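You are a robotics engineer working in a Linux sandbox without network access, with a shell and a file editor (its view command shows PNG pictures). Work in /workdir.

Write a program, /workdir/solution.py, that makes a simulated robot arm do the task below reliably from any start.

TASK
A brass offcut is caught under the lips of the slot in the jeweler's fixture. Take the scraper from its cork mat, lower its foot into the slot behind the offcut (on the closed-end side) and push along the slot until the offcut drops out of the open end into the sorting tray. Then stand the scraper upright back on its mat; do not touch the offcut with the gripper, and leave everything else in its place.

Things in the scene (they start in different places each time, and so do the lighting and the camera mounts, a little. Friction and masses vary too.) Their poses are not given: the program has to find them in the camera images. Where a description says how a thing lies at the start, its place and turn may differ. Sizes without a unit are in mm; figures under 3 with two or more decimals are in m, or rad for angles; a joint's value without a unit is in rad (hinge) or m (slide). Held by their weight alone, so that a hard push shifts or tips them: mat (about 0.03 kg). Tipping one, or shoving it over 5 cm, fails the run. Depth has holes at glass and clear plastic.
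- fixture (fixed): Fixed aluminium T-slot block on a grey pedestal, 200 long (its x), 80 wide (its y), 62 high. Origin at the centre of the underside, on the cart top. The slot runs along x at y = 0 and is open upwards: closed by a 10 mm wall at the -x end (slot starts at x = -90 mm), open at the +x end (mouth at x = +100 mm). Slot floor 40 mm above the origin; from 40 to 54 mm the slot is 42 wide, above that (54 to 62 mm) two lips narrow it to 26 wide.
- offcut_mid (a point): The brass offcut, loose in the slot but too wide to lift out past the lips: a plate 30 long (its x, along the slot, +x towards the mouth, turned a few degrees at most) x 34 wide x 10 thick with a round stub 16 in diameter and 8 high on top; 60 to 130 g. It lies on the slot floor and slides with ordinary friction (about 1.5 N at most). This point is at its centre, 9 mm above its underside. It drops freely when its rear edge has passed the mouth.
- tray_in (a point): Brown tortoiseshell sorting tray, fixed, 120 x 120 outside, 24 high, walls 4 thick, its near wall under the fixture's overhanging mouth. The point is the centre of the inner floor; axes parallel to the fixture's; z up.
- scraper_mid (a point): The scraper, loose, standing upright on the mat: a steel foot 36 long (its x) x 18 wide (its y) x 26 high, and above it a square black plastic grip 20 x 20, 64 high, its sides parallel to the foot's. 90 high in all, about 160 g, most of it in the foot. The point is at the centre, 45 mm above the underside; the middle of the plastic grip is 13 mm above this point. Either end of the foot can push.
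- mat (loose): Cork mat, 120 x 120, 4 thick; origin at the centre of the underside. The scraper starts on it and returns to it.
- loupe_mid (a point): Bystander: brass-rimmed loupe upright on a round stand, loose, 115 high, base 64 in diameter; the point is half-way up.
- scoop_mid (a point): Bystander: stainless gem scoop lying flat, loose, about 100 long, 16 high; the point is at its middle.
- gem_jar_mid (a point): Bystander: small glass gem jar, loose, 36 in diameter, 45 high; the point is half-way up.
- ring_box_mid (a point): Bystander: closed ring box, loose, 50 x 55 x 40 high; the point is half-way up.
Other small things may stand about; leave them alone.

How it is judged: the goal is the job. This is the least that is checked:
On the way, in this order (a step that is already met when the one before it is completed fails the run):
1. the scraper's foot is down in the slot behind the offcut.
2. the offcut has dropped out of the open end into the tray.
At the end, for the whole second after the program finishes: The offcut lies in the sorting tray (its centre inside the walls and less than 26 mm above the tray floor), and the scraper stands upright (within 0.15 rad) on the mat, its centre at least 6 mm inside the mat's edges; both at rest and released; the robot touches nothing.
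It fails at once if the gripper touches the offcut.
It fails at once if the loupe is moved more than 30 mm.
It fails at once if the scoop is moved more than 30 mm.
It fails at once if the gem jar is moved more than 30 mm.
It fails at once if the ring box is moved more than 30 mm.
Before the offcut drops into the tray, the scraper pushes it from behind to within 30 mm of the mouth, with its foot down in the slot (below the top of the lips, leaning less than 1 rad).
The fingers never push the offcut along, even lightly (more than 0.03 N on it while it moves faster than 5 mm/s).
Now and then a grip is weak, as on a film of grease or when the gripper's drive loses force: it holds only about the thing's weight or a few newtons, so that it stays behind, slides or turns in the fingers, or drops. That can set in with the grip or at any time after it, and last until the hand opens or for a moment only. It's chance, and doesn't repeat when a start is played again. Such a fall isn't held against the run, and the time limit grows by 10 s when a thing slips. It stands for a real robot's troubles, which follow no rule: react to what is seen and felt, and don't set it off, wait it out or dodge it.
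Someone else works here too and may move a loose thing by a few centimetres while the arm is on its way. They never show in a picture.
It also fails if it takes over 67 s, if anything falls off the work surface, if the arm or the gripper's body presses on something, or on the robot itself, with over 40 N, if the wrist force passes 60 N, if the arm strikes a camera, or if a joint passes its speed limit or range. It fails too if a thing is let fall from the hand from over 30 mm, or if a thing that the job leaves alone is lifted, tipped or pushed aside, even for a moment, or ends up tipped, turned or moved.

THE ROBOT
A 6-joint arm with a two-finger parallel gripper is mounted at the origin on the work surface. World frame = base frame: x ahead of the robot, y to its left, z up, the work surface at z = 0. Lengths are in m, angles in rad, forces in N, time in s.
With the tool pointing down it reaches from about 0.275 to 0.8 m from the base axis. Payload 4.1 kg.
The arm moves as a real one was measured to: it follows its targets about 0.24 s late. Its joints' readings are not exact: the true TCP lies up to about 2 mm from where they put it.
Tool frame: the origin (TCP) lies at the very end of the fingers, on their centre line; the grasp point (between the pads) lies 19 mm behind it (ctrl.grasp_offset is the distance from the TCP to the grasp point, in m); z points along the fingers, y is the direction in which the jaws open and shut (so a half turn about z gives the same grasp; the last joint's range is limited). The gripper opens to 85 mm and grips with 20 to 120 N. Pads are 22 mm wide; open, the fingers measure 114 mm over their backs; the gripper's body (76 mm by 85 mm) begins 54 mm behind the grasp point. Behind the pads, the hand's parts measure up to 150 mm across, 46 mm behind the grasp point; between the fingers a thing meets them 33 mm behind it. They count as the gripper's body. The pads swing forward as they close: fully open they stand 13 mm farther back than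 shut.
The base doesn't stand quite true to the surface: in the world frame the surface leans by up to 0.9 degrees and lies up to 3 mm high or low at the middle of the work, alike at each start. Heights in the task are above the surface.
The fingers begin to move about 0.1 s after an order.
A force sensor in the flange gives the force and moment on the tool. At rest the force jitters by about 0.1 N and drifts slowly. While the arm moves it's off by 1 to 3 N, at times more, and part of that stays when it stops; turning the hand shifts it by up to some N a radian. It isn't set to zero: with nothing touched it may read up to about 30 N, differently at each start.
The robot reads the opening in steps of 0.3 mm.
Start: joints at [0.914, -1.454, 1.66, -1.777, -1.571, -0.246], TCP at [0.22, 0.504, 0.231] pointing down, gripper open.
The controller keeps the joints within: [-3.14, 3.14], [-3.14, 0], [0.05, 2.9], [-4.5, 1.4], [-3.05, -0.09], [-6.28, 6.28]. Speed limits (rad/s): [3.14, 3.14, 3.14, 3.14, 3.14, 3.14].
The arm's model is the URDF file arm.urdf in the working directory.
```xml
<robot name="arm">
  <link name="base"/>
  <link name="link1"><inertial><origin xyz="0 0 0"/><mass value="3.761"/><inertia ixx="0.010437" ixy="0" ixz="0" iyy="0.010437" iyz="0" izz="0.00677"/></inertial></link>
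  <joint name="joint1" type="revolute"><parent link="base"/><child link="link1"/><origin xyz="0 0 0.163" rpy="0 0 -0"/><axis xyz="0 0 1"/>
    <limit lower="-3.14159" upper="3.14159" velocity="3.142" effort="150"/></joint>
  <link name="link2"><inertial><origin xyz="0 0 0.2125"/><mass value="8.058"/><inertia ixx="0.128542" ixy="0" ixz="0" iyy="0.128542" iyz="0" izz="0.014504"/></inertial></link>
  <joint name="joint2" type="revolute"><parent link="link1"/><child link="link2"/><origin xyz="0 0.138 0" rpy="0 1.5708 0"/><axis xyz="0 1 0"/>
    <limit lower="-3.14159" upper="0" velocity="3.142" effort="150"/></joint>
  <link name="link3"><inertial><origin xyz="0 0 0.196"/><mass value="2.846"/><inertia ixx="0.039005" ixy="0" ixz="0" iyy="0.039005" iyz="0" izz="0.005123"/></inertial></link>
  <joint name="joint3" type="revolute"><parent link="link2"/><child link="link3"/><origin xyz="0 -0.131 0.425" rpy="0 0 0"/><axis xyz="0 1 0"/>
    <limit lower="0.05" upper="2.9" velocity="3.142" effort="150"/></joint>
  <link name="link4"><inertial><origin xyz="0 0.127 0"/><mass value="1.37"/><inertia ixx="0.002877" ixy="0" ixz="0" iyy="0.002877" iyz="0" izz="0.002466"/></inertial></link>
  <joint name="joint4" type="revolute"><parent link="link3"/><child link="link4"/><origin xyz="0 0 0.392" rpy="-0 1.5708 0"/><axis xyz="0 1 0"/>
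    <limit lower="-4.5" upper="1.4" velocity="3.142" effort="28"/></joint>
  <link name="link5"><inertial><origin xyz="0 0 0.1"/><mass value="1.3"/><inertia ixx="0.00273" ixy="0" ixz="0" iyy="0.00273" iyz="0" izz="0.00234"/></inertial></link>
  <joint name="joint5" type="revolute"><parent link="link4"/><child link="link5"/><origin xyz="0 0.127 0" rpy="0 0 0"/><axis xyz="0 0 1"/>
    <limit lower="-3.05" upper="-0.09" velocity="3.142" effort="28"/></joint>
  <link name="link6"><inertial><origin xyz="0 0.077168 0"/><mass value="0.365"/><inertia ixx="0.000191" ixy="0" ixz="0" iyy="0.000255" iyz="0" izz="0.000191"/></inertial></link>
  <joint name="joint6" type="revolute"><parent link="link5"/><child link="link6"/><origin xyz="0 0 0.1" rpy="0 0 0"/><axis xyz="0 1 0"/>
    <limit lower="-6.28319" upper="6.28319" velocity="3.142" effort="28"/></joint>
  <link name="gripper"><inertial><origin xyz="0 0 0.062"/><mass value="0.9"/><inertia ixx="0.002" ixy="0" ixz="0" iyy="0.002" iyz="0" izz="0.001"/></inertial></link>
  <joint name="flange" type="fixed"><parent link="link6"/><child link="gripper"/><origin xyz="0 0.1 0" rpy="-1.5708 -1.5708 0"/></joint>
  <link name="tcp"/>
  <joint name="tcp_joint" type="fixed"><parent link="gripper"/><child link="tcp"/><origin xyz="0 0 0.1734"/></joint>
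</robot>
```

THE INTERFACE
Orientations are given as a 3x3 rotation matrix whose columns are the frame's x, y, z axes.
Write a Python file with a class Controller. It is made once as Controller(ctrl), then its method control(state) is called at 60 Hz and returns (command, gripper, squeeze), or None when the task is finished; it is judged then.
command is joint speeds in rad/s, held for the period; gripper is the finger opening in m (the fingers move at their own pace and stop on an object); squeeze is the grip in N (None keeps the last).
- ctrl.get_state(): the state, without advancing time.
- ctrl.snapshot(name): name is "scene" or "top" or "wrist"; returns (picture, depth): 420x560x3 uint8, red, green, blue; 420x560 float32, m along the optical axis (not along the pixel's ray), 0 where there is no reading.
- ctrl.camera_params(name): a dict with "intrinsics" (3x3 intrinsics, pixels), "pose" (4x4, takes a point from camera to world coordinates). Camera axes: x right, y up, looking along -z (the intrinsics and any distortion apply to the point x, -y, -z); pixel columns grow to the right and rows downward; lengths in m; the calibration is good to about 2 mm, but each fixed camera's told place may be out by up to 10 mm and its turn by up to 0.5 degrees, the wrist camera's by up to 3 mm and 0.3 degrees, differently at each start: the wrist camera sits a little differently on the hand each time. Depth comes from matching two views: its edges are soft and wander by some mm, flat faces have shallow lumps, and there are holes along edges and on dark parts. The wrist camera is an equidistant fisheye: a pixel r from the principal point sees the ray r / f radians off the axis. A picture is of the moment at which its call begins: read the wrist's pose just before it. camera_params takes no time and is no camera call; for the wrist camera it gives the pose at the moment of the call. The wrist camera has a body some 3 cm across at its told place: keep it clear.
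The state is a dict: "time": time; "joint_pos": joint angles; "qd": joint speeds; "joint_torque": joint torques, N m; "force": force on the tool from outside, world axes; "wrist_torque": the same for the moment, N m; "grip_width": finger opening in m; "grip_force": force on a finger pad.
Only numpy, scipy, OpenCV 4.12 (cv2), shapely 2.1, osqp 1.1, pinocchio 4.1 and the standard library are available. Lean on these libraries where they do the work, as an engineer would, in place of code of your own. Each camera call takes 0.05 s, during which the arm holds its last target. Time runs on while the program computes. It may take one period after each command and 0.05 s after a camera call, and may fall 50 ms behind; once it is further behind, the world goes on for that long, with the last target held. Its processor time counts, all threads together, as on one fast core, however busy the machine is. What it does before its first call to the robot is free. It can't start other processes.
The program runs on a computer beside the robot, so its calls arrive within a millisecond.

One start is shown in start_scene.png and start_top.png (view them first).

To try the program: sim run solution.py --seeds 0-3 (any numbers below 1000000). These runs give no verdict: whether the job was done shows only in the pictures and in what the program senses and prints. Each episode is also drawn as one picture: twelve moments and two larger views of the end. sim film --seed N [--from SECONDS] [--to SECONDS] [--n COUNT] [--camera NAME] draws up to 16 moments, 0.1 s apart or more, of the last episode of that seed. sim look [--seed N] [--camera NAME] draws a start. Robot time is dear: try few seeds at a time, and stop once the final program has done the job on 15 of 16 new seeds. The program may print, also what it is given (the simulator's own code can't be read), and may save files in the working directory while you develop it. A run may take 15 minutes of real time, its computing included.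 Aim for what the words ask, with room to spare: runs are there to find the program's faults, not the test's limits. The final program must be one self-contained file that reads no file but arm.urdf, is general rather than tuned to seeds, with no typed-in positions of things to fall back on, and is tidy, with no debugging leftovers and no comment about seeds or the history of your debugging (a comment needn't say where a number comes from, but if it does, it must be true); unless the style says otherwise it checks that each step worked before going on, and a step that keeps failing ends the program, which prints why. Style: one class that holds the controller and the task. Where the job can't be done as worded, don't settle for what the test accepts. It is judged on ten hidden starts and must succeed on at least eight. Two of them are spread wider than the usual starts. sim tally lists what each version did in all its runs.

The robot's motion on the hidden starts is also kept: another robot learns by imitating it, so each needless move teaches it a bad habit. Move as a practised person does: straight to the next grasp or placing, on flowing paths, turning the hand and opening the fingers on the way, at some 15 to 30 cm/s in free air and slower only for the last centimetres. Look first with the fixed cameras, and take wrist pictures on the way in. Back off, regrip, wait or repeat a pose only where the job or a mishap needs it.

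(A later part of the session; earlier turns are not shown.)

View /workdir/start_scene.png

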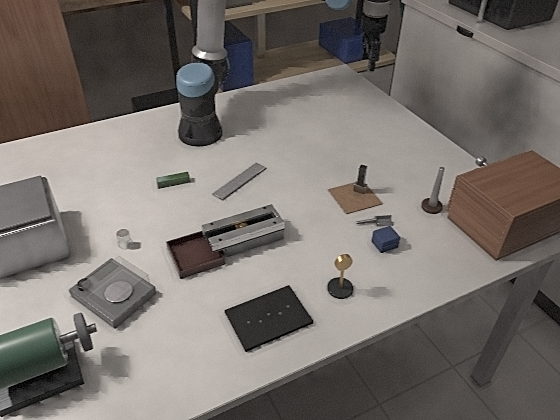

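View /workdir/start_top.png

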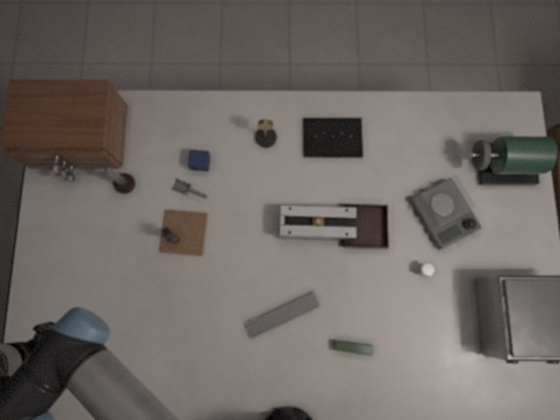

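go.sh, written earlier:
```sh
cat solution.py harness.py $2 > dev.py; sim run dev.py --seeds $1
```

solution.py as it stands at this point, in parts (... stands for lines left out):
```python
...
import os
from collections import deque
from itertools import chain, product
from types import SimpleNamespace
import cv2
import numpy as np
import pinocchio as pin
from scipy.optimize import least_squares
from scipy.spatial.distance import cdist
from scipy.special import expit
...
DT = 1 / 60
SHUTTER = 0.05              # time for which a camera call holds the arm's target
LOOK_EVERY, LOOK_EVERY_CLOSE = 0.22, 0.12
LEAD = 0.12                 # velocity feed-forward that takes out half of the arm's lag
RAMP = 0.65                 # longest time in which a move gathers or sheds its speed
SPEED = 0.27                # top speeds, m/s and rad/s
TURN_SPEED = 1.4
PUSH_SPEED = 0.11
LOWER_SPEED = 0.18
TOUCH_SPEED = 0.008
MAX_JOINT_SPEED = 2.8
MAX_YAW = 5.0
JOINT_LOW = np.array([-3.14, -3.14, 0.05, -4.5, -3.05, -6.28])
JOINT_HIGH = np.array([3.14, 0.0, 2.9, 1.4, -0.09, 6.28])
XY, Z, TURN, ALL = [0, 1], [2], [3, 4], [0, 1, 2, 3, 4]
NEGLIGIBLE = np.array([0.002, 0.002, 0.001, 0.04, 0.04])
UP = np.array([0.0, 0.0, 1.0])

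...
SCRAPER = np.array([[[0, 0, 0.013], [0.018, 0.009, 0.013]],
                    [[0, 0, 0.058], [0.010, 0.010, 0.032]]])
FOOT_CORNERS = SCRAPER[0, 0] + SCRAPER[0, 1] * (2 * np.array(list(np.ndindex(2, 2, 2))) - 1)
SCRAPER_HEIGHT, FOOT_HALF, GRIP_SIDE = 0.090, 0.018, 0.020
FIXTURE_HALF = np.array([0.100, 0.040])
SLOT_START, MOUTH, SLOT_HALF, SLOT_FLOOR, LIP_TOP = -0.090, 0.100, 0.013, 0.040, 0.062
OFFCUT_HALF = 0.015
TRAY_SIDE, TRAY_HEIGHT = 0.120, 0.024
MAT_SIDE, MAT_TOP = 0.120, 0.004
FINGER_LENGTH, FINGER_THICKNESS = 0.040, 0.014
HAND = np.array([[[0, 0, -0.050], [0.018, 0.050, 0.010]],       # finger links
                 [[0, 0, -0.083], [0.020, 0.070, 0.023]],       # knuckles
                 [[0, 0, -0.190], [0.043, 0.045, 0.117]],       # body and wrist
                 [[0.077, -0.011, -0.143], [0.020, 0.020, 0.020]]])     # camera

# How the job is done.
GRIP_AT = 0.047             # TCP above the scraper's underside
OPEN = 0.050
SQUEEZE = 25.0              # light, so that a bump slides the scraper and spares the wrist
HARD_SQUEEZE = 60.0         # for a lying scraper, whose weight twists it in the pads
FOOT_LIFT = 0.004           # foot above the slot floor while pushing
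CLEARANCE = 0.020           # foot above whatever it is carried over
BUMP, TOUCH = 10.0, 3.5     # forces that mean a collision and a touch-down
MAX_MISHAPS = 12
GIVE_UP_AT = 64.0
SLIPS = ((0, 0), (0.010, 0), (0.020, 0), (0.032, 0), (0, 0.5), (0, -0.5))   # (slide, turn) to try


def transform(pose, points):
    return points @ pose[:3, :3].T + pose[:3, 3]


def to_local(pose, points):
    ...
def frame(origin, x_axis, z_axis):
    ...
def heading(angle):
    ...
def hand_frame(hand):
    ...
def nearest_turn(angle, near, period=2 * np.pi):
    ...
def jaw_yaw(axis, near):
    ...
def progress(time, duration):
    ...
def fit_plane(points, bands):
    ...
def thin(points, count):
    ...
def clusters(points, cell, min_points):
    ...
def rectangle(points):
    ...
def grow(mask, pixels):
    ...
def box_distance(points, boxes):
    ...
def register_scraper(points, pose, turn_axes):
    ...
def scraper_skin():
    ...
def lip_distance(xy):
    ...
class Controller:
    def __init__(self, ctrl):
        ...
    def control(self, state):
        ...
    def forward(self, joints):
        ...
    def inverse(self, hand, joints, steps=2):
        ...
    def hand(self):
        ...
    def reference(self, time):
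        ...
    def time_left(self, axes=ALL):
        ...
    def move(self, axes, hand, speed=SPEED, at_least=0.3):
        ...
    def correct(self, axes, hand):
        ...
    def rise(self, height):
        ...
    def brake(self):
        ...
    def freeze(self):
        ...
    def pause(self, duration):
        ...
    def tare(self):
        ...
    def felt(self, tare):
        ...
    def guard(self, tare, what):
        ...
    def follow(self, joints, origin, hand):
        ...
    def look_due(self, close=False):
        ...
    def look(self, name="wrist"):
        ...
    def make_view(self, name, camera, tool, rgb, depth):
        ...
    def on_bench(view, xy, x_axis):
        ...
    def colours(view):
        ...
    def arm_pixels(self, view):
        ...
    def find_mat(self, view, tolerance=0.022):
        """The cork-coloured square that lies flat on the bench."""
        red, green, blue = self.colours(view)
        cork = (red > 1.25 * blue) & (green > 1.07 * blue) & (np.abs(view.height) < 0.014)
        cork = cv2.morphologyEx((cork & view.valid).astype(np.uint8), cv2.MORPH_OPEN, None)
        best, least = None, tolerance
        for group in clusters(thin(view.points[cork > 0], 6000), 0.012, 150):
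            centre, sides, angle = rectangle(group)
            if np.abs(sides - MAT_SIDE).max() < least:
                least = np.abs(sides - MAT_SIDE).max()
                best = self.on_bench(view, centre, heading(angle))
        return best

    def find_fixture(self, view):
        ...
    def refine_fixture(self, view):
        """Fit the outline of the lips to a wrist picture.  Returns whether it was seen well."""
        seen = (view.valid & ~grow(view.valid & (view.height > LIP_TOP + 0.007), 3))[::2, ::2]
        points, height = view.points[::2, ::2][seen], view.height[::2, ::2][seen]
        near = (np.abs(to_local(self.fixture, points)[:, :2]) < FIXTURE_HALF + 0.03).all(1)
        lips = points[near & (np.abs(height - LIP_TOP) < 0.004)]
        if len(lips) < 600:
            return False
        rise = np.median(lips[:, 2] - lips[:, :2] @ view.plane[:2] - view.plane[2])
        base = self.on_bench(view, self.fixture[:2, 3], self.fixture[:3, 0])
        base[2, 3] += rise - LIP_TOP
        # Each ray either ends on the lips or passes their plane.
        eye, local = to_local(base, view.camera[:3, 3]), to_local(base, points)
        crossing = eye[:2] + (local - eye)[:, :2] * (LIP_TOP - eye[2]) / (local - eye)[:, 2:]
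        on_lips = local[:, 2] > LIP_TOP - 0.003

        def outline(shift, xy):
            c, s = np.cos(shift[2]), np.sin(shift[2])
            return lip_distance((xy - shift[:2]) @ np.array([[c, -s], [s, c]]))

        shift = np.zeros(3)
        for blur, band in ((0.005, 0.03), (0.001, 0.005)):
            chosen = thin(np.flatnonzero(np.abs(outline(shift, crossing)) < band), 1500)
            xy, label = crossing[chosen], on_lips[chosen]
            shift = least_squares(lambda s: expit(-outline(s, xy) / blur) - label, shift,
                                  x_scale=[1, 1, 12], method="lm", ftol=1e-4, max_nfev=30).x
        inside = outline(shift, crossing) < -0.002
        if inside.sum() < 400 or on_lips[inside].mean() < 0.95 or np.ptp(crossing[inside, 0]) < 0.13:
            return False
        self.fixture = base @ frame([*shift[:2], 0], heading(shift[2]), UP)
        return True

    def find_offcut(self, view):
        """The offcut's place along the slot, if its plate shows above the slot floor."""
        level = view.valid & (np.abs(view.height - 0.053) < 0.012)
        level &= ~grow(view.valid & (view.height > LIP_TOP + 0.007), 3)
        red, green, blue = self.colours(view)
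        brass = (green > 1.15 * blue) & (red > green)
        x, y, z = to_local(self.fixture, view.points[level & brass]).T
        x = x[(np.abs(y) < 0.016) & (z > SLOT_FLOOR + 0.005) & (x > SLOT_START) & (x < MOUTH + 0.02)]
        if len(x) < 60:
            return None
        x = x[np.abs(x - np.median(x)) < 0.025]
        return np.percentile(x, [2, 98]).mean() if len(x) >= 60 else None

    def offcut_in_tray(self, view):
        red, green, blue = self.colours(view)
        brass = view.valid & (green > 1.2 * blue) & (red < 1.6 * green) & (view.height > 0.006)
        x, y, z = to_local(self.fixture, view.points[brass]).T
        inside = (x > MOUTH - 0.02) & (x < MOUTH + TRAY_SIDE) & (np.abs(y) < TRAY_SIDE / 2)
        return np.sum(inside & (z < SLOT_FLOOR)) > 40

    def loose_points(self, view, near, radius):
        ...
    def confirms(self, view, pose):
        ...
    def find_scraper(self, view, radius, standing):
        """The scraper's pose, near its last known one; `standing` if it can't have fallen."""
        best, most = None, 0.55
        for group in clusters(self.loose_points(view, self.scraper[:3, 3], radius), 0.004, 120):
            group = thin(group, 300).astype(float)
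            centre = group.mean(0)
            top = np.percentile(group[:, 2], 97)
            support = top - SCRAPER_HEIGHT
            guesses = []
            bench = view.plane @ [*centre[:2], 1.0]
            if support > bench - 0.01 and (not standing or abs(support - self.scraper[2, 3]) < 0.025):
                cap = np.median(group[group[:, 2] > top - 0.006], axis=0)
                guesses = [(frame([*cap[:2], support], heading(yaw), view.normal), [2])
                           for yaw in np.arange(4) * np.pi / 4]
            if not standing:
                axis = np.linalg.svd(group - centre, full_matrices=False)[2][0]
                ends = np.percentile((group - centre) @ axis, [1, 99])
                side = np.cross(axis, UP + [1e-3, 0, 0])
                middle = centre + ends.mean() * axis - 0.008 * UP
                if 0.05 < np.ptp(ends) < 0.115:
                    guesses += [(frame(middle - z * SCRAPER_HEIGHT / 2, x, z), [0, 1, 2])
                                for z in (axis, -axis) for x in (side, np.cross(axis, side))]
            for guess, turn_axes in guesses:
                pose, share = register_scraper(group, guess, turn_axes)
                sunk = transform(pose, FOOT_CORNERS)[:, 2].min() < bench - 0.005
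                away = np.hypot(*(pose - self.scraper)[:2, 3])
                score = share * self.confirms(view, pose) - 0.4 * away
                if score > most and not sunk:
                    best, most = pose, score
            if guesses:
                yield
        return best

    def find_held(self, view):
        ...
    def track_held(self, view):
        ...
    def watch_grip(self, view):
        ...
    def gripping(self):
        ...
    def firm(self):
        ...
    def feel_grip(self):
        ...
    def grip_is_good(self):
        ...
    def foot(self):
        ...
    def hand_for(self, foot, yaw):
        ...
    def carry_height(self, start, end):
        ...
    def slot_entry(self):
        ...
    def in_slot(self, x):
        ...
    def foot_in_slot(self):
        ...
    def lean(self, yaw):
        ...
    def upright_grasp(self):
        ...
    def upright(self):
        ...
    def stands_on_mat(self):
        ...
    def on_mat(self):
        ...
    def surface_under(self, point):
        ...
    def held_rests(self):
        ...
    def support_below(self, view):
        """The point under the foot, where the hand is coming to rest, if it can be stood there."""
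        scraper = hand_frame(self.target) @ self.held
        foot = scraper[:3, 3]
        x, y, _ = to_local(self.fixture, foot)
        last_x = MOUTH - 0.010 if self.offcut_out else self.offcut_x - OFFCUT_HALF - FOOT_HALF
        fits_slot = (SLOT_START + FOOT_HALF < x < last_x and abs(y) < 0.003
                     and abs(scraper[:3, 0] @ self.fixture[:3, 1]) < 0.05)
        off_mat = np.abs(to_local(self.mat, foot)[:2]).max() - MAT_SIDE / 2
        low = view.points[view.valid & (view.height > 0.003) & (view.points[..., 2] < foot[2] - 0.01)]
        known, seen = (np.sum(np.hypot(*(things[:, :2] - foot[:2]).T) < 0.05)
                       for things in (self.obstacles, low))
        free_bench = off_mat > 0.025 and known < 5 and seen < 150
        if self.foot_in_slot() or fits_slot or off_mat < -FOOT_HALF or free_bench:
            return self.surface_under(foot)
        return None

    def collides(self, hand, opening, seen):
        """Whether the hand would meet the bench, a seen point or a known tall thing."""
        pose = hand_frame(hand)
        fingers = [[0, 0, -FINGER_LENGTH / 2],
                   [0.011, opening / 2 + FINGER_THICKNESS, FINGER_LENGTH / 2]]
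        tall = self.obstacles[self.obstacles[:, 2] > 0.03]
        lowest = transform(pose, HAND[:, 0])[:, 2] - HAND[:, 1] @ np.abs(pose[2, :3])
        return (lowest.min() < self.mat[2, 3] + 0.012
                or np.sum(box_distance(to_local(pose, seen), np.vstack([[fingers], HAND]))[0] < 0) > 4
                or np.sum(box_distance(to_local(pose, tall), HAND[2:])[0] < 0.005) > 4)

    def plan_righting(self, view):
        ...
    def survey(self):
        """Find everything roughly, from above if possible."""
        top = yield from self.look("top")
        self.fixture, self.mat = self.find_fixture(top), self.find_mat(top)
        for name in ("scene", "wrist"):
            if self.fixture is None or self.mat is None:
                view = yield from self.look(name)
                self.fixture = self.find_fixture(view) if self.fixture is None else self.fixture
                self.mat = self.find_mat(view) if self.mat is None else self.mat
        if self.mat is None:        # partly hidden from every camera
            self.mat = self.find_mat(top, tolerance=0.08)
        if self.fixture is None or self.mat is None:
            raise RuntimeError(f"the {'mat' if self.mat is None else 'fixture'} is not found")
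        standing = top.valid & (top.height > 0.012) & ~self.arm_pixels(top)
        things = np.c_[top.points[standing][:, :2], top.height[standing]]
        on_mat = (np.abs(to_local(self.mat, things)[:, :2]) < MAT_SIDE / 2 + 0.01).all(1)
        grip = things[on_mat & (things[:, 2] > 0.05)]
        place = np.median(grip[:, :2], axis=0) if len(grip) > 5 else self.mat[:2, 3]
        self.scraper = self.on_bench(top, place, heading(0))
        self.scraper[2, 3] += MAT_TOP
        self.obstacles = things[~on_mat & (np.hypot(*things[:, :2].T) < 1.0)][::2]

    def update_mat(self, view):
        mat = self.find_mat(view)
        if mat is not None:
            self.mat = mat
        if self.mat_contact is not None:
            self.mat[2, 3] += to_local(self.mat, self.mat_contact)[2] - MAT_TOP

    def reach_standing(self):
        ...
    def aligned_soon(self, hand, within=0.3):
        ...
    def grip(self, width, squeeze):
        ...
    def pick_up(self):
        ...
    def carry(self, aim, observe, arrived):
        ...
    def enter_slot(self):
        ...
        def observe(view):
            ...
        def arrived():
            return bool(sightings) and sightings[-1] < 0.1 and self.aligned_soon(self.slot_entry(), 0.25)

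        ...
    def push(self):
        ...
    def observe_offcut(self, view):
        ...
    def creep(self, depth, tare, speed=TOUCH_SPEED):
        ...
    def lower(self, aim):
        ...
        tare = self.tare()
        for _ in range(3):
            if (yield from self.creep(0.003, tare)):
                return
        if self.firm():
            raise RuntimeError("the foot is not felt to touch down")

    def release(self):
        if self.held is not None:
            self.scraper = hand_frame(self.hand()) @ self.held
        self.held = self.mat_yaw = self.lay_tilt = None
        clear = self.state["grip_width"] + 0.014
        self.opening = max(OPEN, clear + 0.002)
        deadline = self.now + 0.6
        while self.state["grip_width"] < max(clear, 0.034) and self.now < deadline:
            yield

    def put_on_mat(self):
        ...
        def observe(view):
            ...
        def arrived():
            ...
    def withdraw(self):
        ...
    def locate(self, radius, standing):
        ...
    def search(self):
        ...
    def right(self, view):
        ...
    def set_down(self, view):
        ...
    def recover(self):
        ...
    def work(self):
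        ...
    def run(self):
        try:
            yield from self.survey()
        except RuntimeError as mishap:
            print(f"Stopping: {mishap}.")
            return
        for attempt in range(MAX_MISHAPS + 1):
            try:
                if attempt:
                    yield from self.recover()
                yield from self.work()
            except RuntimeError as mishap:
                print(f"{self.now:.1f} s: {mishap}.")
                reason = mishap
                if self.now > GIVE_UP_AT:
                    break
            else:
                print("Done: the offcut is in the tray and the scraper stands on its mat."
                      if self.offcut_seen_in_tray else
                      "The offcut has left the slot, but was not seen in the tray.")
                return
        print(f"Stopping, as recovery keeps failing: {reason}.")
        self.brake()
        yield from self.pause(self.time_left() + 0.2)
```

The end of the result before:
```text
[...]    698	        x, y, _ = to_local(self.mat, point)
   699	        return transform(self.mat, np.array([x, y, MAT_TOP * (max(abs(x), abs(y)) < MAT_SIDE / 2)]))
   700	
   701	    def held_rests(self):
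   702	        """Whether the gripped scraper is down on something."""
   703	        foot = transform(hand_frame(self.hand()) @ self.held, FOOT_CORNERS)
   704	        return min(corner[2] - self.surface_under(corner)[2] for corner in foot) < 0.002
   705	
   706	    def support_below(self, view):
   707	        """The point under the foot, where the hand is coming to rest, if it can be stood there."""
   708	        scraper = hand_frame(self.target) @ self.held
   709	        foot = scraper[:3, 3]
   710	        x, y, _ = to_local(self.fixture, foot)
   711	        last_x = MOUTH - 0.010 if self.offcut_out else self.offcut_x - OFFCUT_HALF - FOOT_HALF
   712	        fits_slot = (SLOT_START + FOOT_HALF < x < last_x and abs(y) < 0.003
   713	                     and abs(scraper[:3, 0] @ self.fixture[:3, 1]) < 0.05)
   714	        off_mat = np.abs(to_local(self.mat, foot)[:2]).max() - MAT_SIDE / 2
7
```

```bash
cd /workdir; rm data/r_* data/p_*; python3 - <<'E'
s=open('solution.py').read()
def rep(a,b,new):
    global s
    i=s.index(a);j=s.index(b,i) if b else len(s);s=s[:i]+new+s[j:]
def sub(a,b):
    global s
    assert s.count(a)==1,a
    s=s.replace(a,b)
rep("        red, green, blue = self.colours(view)\n        brass = (green > 1.15","    def offcut_in_tray",'''        red, green, blue = (channel[level] for channel in self.colours(view))
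        x, y, z = to_local(self.fixture, view.points[level]).T
        brass = (green > 1.15 * blue) & (red > green) & (np.abs(y) < 0.016)
        glaring = (green > 1.3) & (np.abs(y) < 0.006) & (z < LIP_TOP - 0.002)
        x = x[(brass | glaring) & (z > SLOT_FLOOR + 0.005) & (x > SLOT_START) & (x < MOUTH + 0.02)]
        if len(x) >= 60:
            x = x[np.abs(x - np.median(x)) < 0.025]
        if len(x) < 60:
            return None
        rear, front = np.percentile(x, [2, 98])
        if front - rear > 0.024:
            return (rear + front) / 2
        # Partly hidden: the end away from the hand is the one that shows.
        hand = to_local(self.fixture, view.tool[:3, 3])[0]
        return front - OFFCUT_HALF if (rear + front) / 2 > hand else rear + OFFCUT_HALF

''')
sub("            xy, label = crossing[chosen]","            if len(chosen) < 100:\n                return False\n            xy, label = crossing[chosen]")
sub("        mat = self.find_mat(view)\n        if mat is not None","        mat = self.find_mat(view, tolerance=0.012)\n        if mat is not None")
sub("GIVE_UP_AT = 64.0\n","")
sub("""                if self.now > GIVE_UP_AT:
                    break
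""","")
sub("""        self.held = self.mat_yaw = self.lay_tilt = None
        clear = self.state["grip_width"] + 0.014
""","""        clear = 0.014 + (self.state["grip_width"] if self.gripping() else GRIP_SIDE)
        self.held = self.mat_yaw = self.lay_tilt = None
""")
sub("< max(clear, 0.034) and","< clear and")
sub("    def release(self):\n",'    def release(self):\n        """Open the fingers until the pads are clear of the scraper."""\n')
sub("SQUEEZE = 25.0              # light, so that a bump slides the scraper and spares the wrist","SQUEEZE = 25.0              # light, so that the scraper can give way in a bump")
sub("SLIPS = ((0, 0), (0.010, 0), (0.020, 0), (0.032, 0), (0, 0.5), (0, -0.5))   # (slide, turn) to try","# Starting guesses, (slide, turn), for a scraper that may have moved in the fingers.\nSLIPS = ((0, 0), (0.010, 0), (0.020, 0), (0.032, 0), (0, 0.5), (0, -0.5))")
sub("MAX_YAW = 5.0","MAX_YAW = 5.0               # keeps the last joint in its range")
sub("""        if inside.sum() < 400 or on_lips[inside].mean() < 0.95 or np.ptp(crossing[inside, 0]) < 0.13:""","""        if (inside.sum() < 400 or on_lips[inside].mean() < 0.95
                or np.ptp(crossing[inside, 0]) < 0.13):""")
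sub("""            if support > bench - 0.01 and (not standing or abs(support - self.scraper[2, 3]) < 0.025):""","""            same_level = abs(support - self.scraper[2, 3]) < 0.025
            if support > bench - 0.01 and (same_level or not standing):""")
sub("""        low = view.points[view.valid & (view.height > 0.003) & (view.points[..., 2] < foot[2] - 0.01)]
""","""        low = view.points[view.valid & (view.height > 0.003)]
        low = low[low[:, 2] < foot[2] - 0.01]
""")
sub("""        return (lowest.min() < self.mat[2, 3] + 0.012
                or np.sum(box_distance(to_local(pose, seen), np.vstack([[fingers], HAND]))[0] < 0) > 4""","""        boxes = np.vstack([[fingers], HAND])
        return (lowest.min() < self.mat[2, 3] + 0.012
                or np.sum(box_distance(to_local(pose, seen), boxes)[0] < 0) > 4""")
sub("""            return bool(sightings) and sightings[-1] < 0.1 and self.aligned_soon(self.slot_entry(), 0.25)""","""            seen_from_near = bool(sightings) and sightings[-1] < 0.1
            return seen_from_near and self.aligned_soon(self.slot_entry(), 0.25)""")
open('solution.py','w').write(s)
E
awk 'length>100' solution.py; sed -n '/-- steps/,$p' solution.py
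```

```bash
cd /workdir; bash go.sh 40-51 drop.py | grep -v "drawn\|jumped"
```

```text
        self.move(Z, np.minimum(aim() + above, self.target), LOWER_SPEED / 2 if self.weak else LOWER_SPEED)
    # -------------------------------------------------------------------------------- steps

    def survey(self):
        """Find everything roughly, from above if possible."""
        top = yield from self.look("top")
        self.fixture, self.mat = self.find_fixture(top), self.find_mat(top)
        for name in ("scene", "wrist"):
            if self.fixture is None or self.mat is None:
                view = yield from self.look(name)
                self.fixture = self.find_fixture(view) if self.fixture is None else self.fixture
                self.mat = self.find_mat(view) if self.mat is None else self.mat
        if self.mat is None:        # partly hidden from every camera
            self.mat = self.find_mat(top, tolerance=0.08)
        if self.fixture is None or self.mat is None:
            raise RuntimeError(f"the {'mat' if self.mat is None else 'fixture'} is not found")
        standing = top.valid & (top.height > 0.012) & ~self.arm_pixels(top)
        things = np.c_[top.points[standing][:, :2], top.height[standing]]
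        on_mat = (np.abs(to_local(self.mat, things)[:, :2]) < MAT_SIDE / 2 + 0.01).all(1)
        grip = things[on_mat & (things[:, 2] > 0.05)]
        place = np.median(grip[:, :2], axis=0) if len(grip) > 5 else self.mat[:2, 3]
        self.scraper = self.on_bench(top, place, heading(0))
        self.scraper[2, 3] += MAT_TOP
        self.obstacles = things[~on_mat & (np.hypot(*things[:, :2].T) < 1.0)][::2]

    def update_mat(self, view):
        mat = self.find_mat(view, tolerance=0.012)
        if mat is not None:
            self.mat = mat
        if self.mat_contact is not None:
            self.mat[2, 3] += to_local(self.mat, self.mat_contact)[2] - MAT_TOP

    def reach_standing(self):
        """Bring the open fingers down around the standing scraper, following it on the way."""
        over = np.array([0, 0, SCRAPER_HEIGHT - GRIP_AT + 0.03, 0, 0])
        # Until the scraper's turn is seen, the hand swings with the base, camera ahead.
        swing = np.arctan2(*self.scraper[1::-1, 3]) - np.arctan2(*self.target[1::-1])
        grasp = np.r_[transform(self.scraper, GRIP_AT * UP), self.target[3] + swing, 0.0]
        self.move(ALL, grasp + over)
        deadline = self.now + self.time_left() + 5.0
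        last_seen, descending, tare = -np.inf, False, None
        while not descending or self.time_left() > 0.18:
            if self.now > deadline:
                raise RuntimeError("the scraper is not where it should be")
            if self.look_due(close=descending) and (not descending or self.time_left(Z) > 0.35):
                view = yield from self.look()
                seen = yield from self.find_scraper(view, 0.11, standing=True)
                if seen is not None:
                    self.scraper, last_seen = seen, self.now
                    grasp = self.upright_grasp()
                    shift = grasp - self.target
                    if descending and (np.hypot(*shift[:2]) > 0.008 or abs(shift[3]) > 0.3):
                        descending = False
                        self.freeze()
                        self.rise(grasp[2] + over[2])
                        while self.hand()[2] < grasp[2] + over[2] - 0.02:
                            yield
                    self.correct(XY + TURN, grasp)
                    self.correct(Z, grasp if descending else grasp + over)
                if not descending:
                    self.update_mat(view)
            if not descending and self.now - last_seen < 0.15 and self.aligned_soon(grasp):
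                descending, tare = True, self.tare()
                self.move(Z, grasp, at_least=1.0)
            if descending:
                self.guard(tare, "the fingers bumped into something")
            yield

    def aligned_soon(self, hand, within=0.3):
        """Whether the plan has the hand over `hand`, and turned like it, a moment from now."""
        gap = np.abs(self.reference(self.now + within)[0] - hand)
        return (gap < NEGLIGIBLE)[XY + TURN].all()

    def grip(self, width, squeeze):
        """Close on the scraper and measure how it sits in the fingers."""
        self.opening, self.squeeze = 0.0, squeeze
        deadline = self.now + 0.6
        while not self.firm() and self.now < deadline:
            yield
        if not width - 0.008 < self.state["grip_width"] < width + 0.004:
            raise RuntimeError("the fingers didn't close properly on the scraper")
        # The pads have centred and squared it.
        held = np.linalg.inv(hand_frame(self.hand())) @ self.scraper
        across = np.array([0.0, np.sign(held[1, self.jaw_axis]), 0.0])
        axis = held[:3, 2] * [1, 0, 1]
        x_axis = across if self.jaw_axis == 0 else np.cross(across, axis)
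        self.held = frame(held[:3, 3] * [1, 0, 1], x_axis, axis)
        self.held_looks, self.slips, self.weak, self.bumped = 0, 0, False, False
        self.track_held((yield from self.look()))
        self.feel_grip()

    def pick_up(self):
        """Grip the standing scraper, directly if it is between the open fingers already."""
        grasp, self.jaw_axis = self.upright_grasp(), 0
        gap = self.target - grasp
        if np.hypot(*gap[:2]) < 0.012 and -0.006 < gap[2] < 0.06:
            self.move(ALL, grasp)
            while self.time_left() > 0.1:
                self.guard(self.tare(), "the fingers bumped into something")
                yield
        else:
            if gap[2] < 0.06:
                self.rise(grasp[2] + 0.075)
                yield from self.pause(self.time_left() - 0.2)
            yield from self.reach_standing()
        yield from self.grip(GRIP_SIDE, SQUEEZE)
        if self.stands_on_mat():
            self.mat_contact = (hand_frame(self.target) @ self.held)[:3, 3]

    def carry(self, aim, observe, arrived):
        """Lift the scraper and carry it towards the hand pose aim(), until arrived().

        observe(view) refines the aim from the pictures taken on the way.
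        """
        hand, start = aim(), self.foot()
        end = (hand_frame(hand) @ self.held)[:3, 3]
        bench = self.fixture[2, 3]
        cruise = self.carry_height(start, end)
        free = self.carry_height(start, start + 0.15 * (end - start)) - CLEARANCE + 0.005
        if self.foot_in_slot():
            free = LIP_TOP
        if self.mat_yaw is not None or abs(hand[4]) > 0.3:  # hand or scraper reach far sideways
            cruise, free = max(cruise, 0.12), 0.08
        self.rise(hand[2] + bench + cruise - end[2])
        # Set off sideways once the scraper is seen to come along and is clear of its surroundings.
        proof = min(start[2] + 0.005, bench + cruise - 0.005)
        lifted, under_way, deadline = False, False, self.now + 8.0
        while not (under_way and arrived()):
            if self.now > deadline:
                raise RuntimeError("the place to take the scraper to is not seen")
            self.feel_grip()
            if lifted:
                self.guard(self.tare(), "the scraper bumped into something")
            risen = self.time_left(Z) == 0
            if self.look_due() if lifted else risen or self.foot()[2] > proof:
                view = yield from self.look()
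                self.watch_grip(view)
                lifted = True
                if under_way:
                    observe(view)
                    self.correct(XY + TURN, aim())
            soon = (hand_frame(self.reference(self.now + 0.1)[0]) @ self.held)[2, 3]
            if lifted and not under_way and (risen or soon > bench + free):
                under_way = True
                self.move(XY + TURN, aim())
            yield

    def enter_slot(self):
        """Carry the scraper to the fixture and lower its foot behind the offcut."""
        sightings = []

        def observe(view):
            if self.refine_fixture(view):
                seen = self.find_offcut(view)
                if seen is not None:
                    self.offcut_x = seen
                    sightings.append(np.hypot(*(self.hand() - self.slot_entry())[:2]))

        def arrived():
            seen_from_near = bool(sightings) and sightings[-1] < 0.1
            return seen_from_near and self.aligned_soon(self.slot_entry(), 0.25)

        yield from self.carry(self.slot_entry, observe, arrived)
        self.bumped = False
        if self.offcut_x - OFFCUT_HALF - SLOT_START < 2 * FOOT_HALF + 0.003:
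            raise RuntimeError("there is no room for the foot behind the offcut")
        self.move(Z, self.slot_entry(), at_least=0.9)
        tare = self.tare()
        while self.time_left(Z) > 0.15:
            self.feel_grip()
            self.guard(tare, "the foot bumped on its way into the slot")
            if self.look_due(close=True):
                view = yield from self.look()
                self.watch_grip(view)
                if self.time_left(Z) > 0.55:
                    observe(view)
                    self.move(XY + TURN, self.slot_entry())
            yield

    def push(self):
        """Push along the slot until the foot's front is just past the mouth."""
        here = to_local(self.fixture, self.foot())[0]
        self.move(Z, self.in_slot(here))
        self.move(ALL, self.in_slot(MOUTH - FOOT_HALF + 0.003), PUSH_SPEED)
        tare, deadline = self.tare(), self.now + self.time_left() + 0.6
        while self.now < deadline and not (self.offcut_out and self.time_left() < 0.15):
            self.feel_grip()
            self.guard(tare, "the push is blocked")
            if self.look_due():
                view = yield from self.look()
                self.observe_offcut(view)
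                self.watch_grip(view)
            yield
        if not self.offcut_out:
            if self.find_offcut((yield from self.look())) is not None:
                raise RuntimeError("the offcut is still in the slot")
            self.offcut_out = True

    def observe_offcut(self, view):
        seen = self.find_offcut(view)
        if seen is not None:
            self.offcut_x = seen
        elif self.offcut_in_tray(view):
            self.offcut_out = self.offcut_seen_in_tray = True

    def creep(self, depth, tare, speed=TOUCH_SPEED):
        """Go down slowly, by `depth` at most.  Stops and returns True if something is felt."""
        self.move(Z, self.target - depth, speed)
        while self.time_left(Z) > 0.05:
            if self.felt(tare)[2] > TOUCH:
                self.freeze()
                return True
            yield
        return False

    def lower(self, aim):
        """Lower the foot towards the hand pose aim(), until it is felt to stand."""
        above = np.array([0, 0, 0.001, 0, 0])
        self.move(Z, np.minimum(aim() + above, self.target), LOWER_SPEED / 2 if self.weak else LOWER_SPEED)
        while self.time_left(Z) > 0.1:
            self.feel_grip()
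            self.guard(self.tare(), "the foot bumped on its way down")
            if self.look_due() and self.time_left(Z) > 0.2:
                self.watch_grip((yield from self.look()))
            yield
        tare = self.tare()
        for _ in range(3):
            if (yield from self.creep(0.003, tare)):
                return
        if self.firm():
            raise RuntimeError("the foot is not felt to touch down")

    def release(self):
        """Open the fingers until the pads are clear of the scraper."""
        if self.held is not None:
            self.scraper = hand_frame(self.hand()) @ self.held
        clear = 0.014 + (self.state["grip_width"] if self.gripping() else GRIP_SIDE)
        self.held = self.mat_yaw = self.lay_tilt = None
        self.opening = max(OPEN, clear + 0.002)
        deadline = self.now + 0.6
        while self.state["grip_width"] < clear and self.now < deadline:
            yield

    def put_on_mat(self):
        """Carry the scraper to the middle of the mat, put it down and let go."""
        def observe(view):
            if self.offcut_out and not self.offcut_seen_in_tray:
                self.observe_offcut(view)
            self.update_mat(view)

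        def arrived():
            clear = self.carry_height(self.foot(), self.mat[:3, 3]) < CLEARANCE + 0.01
            return self.aligned_soon(self.on_mat(), 0.5 if clear else 0.15)

        yield from self.carry(self.on_mat, observe, arrived)
        yield from self.lower(self.on_mat)
        yield from self.release()

    def withdraw(self):
        """Draw the open fingers up off the scraper and check that it stands on the mat."""
        self.rise(self.scraper[2, 3] + SCRAPER_HEIGHT + 0.03)
        yield from self.pause(self.time_left())
        if not (yield from self.locate(0.11, standing=True)) or not self.stands_on_mat():
            raise RuntimeError("the scraper doesn't stand on the mat")

    # ------------------------------------------------------------------------------ mishaps

    def locate(self, radius, standing):
        """Look for the loose scraper.  Returns the view if it is found."""
        view = yield from self.look()
        self.refine_fixture(view)
        self.update_mat(view)
        self.observe_offcut(view)
        yield
        seen = yield from self.find_scraper(view, radius, standing)
        if seen is None:
            return None
        self.scraper = seen
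        return view

    def search(self):
        """Rise, and look for the scraper around where it was last known to be."""
        height = self.fixture[2, 3] + 0.18
        self.rise(height)
        yield from self.pause(self.time_left() - 0.35)
        yaw = self.target[3]
        for back, aside in ((0.04, 0), (0.13, 0), (0.04, 0.1), (0.04, -0.1)):
            place = self.scraper[:3, 3] - back * heading(yaw) + aside * heading(yaw + np.pi / 2)
            viewpoint = np.r_[place[:2], height, yaw, 0.0]
            radius = np.hypot(*place[:2])
            viewpoint[:2] *= np.clip(radius, 0.3, 0.78) / radius
            if self.follow(self.joint_target, self.target, viewpoint) is None:
                continue
            self.move(ALL, viewpoint)
            yield from self.pause(self.time_left())
            view = yield from self.locate(0.25, standing=False)
            if view:
                return view
        raise RuntimeError("the scraper is not found")

    def right(self, view):
        """Take the fallen scraper to the mat, standing it up if there is room to."""
        grasp, width = yield from self.plan_righting(view)
        self.move(XY + TURN, grasp)
        yield from self.pause(self.time_left() - 0.5)
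        self.move(Z, grasp + [0, 0, 0.008, 0, 0], LOWER_SPEED)
        while self.time_left() > 0.15:
            self.guard(self.tare(), "the hand bumped into something")
            yield
        if (yield from self.creep(0.008, self.tare(), 2 * TOUCH_SPEED)):
            self.rise(self.target[2] + 0.004)       # room for the pads to swing forward
        yield from self.grip(width, HARD_SQUEEZE)
        yield from self.put_on_mat()

    def set_down(self, view):
        """Stand the badly held scraper on the nearest good support and let go."""
        self.weak = not self.firm()
        support = self.support_below(view)
        if self.held_rests():
            yield from self.release()
        elif support is None or abs(self.hand_for(support, 0.0)[4]) > 0.3:
            yield from self.put_on_mat()
        else:
            self.move(XY + TURN, self.hand_for(support, self.target[3]))
            yield from self.lower(lambda: self.hand_for(support, self.target[3]))
            yield from self.release()

    def recover(self):
        """After a mishap: end with the scraper held well, or standing free at a known pose."""
        self.brake()
        yield from self.pause(self.time_left() + 0.15)
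        view = yield from self.look()
        self.observe_offcut(view)
        if self.gripping() and self.find_held(view) is not None:
            self.track_held(view)
            if self.grip_is_good():
                return
            yield from self.set_down(view)
        else:
            yield from self.release()
        view = yield from self.locate(0.2, standing=False)
        if not view or not self.upright():
            view = yield from self.search()
        for _ in range(3):
            if self.upright():
                return
            yield from self.right(view)
            if not self.upright():
                view = yield from self.search()
        raise RuntimeError("the scraper can't be stood up")

    def work(self):
        """Do what is left of the job."""
        if self.held is None and not (self.offcut_out and self.stands_on_mat()):
            yield from self.pick_up()
        if not self.offcut_out:
            behind = self.foot_in_slot() and to_local(self.fixture, self.foot())[0] < self.offcut_x
            if self.bumped or not behind:
                yield from self.enter_slot()
            yield from self.push()
        if self.held is not None:
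            yield from self.put_on_mat()
        yield from self.withdraw()

    def run(self):
        try:
            yield from self.survey()
        except RuntimeError as mishap:
            print(f"Stopping: {mishap}.")
            return
        for attempt in range(MAX_MISHAPS + 1):
            try:
                if attempt:
                    yield from self.recover()
                yield from self.work()
            except RuntimeError as mishap:
                print(f"{self.now:.1f} s: {mishap}.")
                reason = mishap
            else:
                print("Done: the offcut is in the tray and the scraper stands on its mat."
                      if self.offcut_seen_in_tray else
                      "The offcut has left the slot, but was not seen in the tray.")
                return
        print(f"Stopping, as recovery keeps failing: {reason}.")
        self.brake()
        yield from self.pause(self.time_left() + 0.2)
```

```text
seed 40: stopped at 11.93 s: the force at the wrist passed 60 N (11.93 s)
  peaks (forces smoothed over 0.04 s; joint_speed as a share of its limit): {'wrist_N': 62.33, 'joint_speed': 0.56}
  printed:
    FORCED DROP 7.65 carry 2 foot in fixture [ 0.037 -0.041  0.086]
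    7.8 s: the grip has gone weak.
    9.4 found [-0.05  -0.059  0.009] axis [0.22 0.98 0.03] xz 0.01
    plan (array([ 0.6049,  0.1567,  0.012 , -1.7913, -0.8   ]), 0.02) 0.041999999999999996 None
    11.9 s: the hand bumped into something.
    big force at 11.9 fef19
seed 41: ran (13.67 s, 0.06 s of it while the program computed)
  peaks (forces smoothed over 0.04 s; joint_speed as a share of its limit): {'wrist_N': 8.74, 'joint_speed': 0.44}
  printed:
    FORCED DROP 4.88 carry 1 foot in fixture [-0.089 -0.005  0.081]
    5.0 s: the grip has gone weak.
    Done: the offcut is in the tray and the scraper stands on its mat.
    id 147ec gap 0.067 cpu 0.036
seed 42: ran (33.49 s, 0.09 s of it while the program computed)
  peaks (forces smoothed over 0.04 s; joint_speed as a share of its limit): {'wrist_N': 10.26, 'joint_speed': 0.7}
  printed:
    FORCED DROP 4.38 carry 1 foot in fixture [-0.196  0.007  0.087]
    4.5 s: the grip has gone weak.
    6.2 found [-0.137  0.008  0.018] axis [-0.03  1.   -0.  ] xz -1.0
    plan (array([0.46  , 0.0611, 0.0242, 1.5979, 0.8   ]), 0.02) 0.041999999999999996 None
    10.6 s: the scraper slipped in the fingers.
    13.2 found [-0.18   0.014  0.018] axis [ 0.86  0.51 -0.  ] xz -1.0
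    plan (array([0.4993, 0.0808, 0.0239, 0.5342, 0.8   ]), 0.02) 0.041999999999999996 None
    Done: the offcut is in the tray and the scraper stands on its mat.
    id 3662d gap 0.067 cpu 0.034
seed 43: ran (13.97 s, 0.05 s of it while the program computed)
  peaks (forces smoothed over 0.04 s; joint_speed as a share of its limit): {'wrist_N': 14.81, 'joint_speed': 0.19}
  printed:
    FORCED DROP 7.78 carry 2 foot in fixture [ 0.019 -0.013  0.088]
    7.9 s: the grip has gone weak.
    Done: the offcut is in the tray and the scraper stands on its mat.
    id 24195 gap 0.067 cpu 0.036
seed 44: ran (20.57 s, 0.07 s of it while the program computed)
  peaks (forces smoothed over 0.04 s; joint_speed as a share of its limit): {'wrist_N': 5.5, 'joint_speed': 0.6}
  printed:
    FORCED DROP 9.53 carry 2 foot in fixture [-0.128  0.103  0.088]
    9.7 s: the grip has gone weak.
    11.4 found [-0.217  0.149  0.018] axis [ 0.44  0.9  -0.  ] xz -1.0
    plan (array([ 0.5718,  0.2212,  0.0248,  4.256 , -0.8   ]), 0.02) 0.041999999999999996 None
    Done: the offcut is in the tray and the scraper stands on its mat.
    id 1c9d9 gap 0.067 cpu 0.031
seed 45: ran (20.89 s, 0.09 s of it while the program computed)
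  peaks (forces smoothed over 0.04 s; joint_speed as a share of its limit): {'wrist_N': 5.0, 'joint_speed': 0.5}
  printed:
    FORCED DROP 9.37 carry 2 foot in fixture [-0.107  0.006  0.087]
    9.5 s: the grip has gone weak.
    11.2 found [-0.213  0.008  0.018] axis [-0.15  0.99 -0.01] xz -1.0
    plan (array([0.5788, 0.1651, 0.0197, 1.7233, 0.8   ]), 0.02) 0.041999999999999996 None
    Done: the offcut is in the tray and the scraper stands on its mat.
    id fabf4 gap 0.067 cpu 0.028
seed 46: ran (19.95 s, 0.07 s of it while the program computed)
  peaks (forces smoothed over 0.04 s; joint_speed as a share of its limit): {'wrist_N': 2.8, 'joint_speed': 0.55}
  printed:
    FORCED DROP 8.6 carry 2 foot in fixture [-0.117 -0.041  0.088]
    8.7 s: the grip has gone weak.
    10.3 found [-0.208 -0.056  0.022] axis [-0.35  0.94  0.  ] xz -1.0
    plan (array([ 0.5097,  0.2269,  0.0267, -1.2119, -0.8   ]), 0.02) 0.041999999999999996 None
    Done: the offcut is in the tray and the scraper stands on its mat.
    id e79df gap 0.067 cpu 0.034
seed 47: ran (15.48 s, 0.05 s of it while the program computed)
  peaks (forces smoothed over 0.04 s; joint_speed as a share of its limit): {'wrist_N': 9.33, 'joint_speed': 0.48}
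  printed:
    FORCED DROP 4.02 carry 1 foot in fixture [-0.164 -0.162  0.085]
    4.1 s: the grip has gone weak.
    Done: the offcut is in the tray and the scraper stands on its mat.
    id ef165 gap 0.067 cpu 0.033
seed 48: ran (21.72 s, 0.1 s of it while the program computed)
  peaks (forces smoothed over 0.04 s; joint_speed as a share of its limit): {'wrist_N': 9.21, 'joint_speed': 0.83}
  printed:
    FORCED DROP 4.38 carry 1 foot in fixture [-0.089 -0.038  0.089]
    4.5 s: the grip has gone weak.
    6.2 found [-0.025 -0.01   0.056] axis [0.79 0.1  0.6 ] xz 0.01
    plan (array([0.6524, 0.1488, 0.0886, 0.1338, 0.8   ]), 0.02) 0.041999999999999996 None
    Done: the offcut is in the tray and the scraper stands on its mat.
    id a32f0 gap 0.067 cpu 0.036
seed 49: ran (15.52 s, 0.06 s of it while the program computed)
  peaks (forces smoothed over 0.04 s; joint_speed as a share of its limit): {'wrist_N': 7.48, 'joint_speed': 0.16}
  printed:
    3.1 s: the grip has gone weak.
    4.6 s: the grip has gone weak.
    FORCED DROP 4.83 carry 2 foot in fixture [-0.351 -0.026  0.018]
    Done: the offcut is in the tray and the scraper stands on its mat.
    id dc907 gap 0.067 cpu 0.032
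seed 50: stopped at 7.08 s: the force at the wrist passed 60 N (7.08 s)
  peaks (forces smoothed over 0.04 s; joint_speed as a share of its limit): {'wrist_N': 62.68, 'joint_speed': 0.31}
  printed:
    FORCED DROP 3.43 carry 1 foot in fixture [-0.226 -0.037  0.088]
    3.5 s: the grip has gone weak.
    5.2 found [-0.13  -0.019 -0.   ] axis [ 0.01 -0.    1.  ] xz -0.0
    7.0 s: the fingers didn't close properly on the scraper.
    big force at 7.05 a591d
seed 51: ran (20.96 s, 0.09 s of it while the program computed)
  peaks (forces smoothed over 0.04 s; joint_speed as a share of its limit): {'wrist_N': 10.07, 'joint_speed': 0.55}
  printed:
    FORCED DROP 8.62 carry 2 foot in fixture [-0.126 -0.127  0.085]
    8.8 s: the grip has gone weak.
    10.6 found [-0.183 -0.14   0.022] axis [ 0.14  0.99 -0.  ] xz -1.0
    plan (array([ 0.5417,  0.2887,  0.0254, -1.7153, -0.8   ]), 0.02) 0.041999999999999996 None
    16.3 s: the scraper slipped in the fingers.
    Done: the offcut is in the tray and the scraper stands on its mat.
    id c02a8 gap 0.067 cpu 0.04
12 run
```

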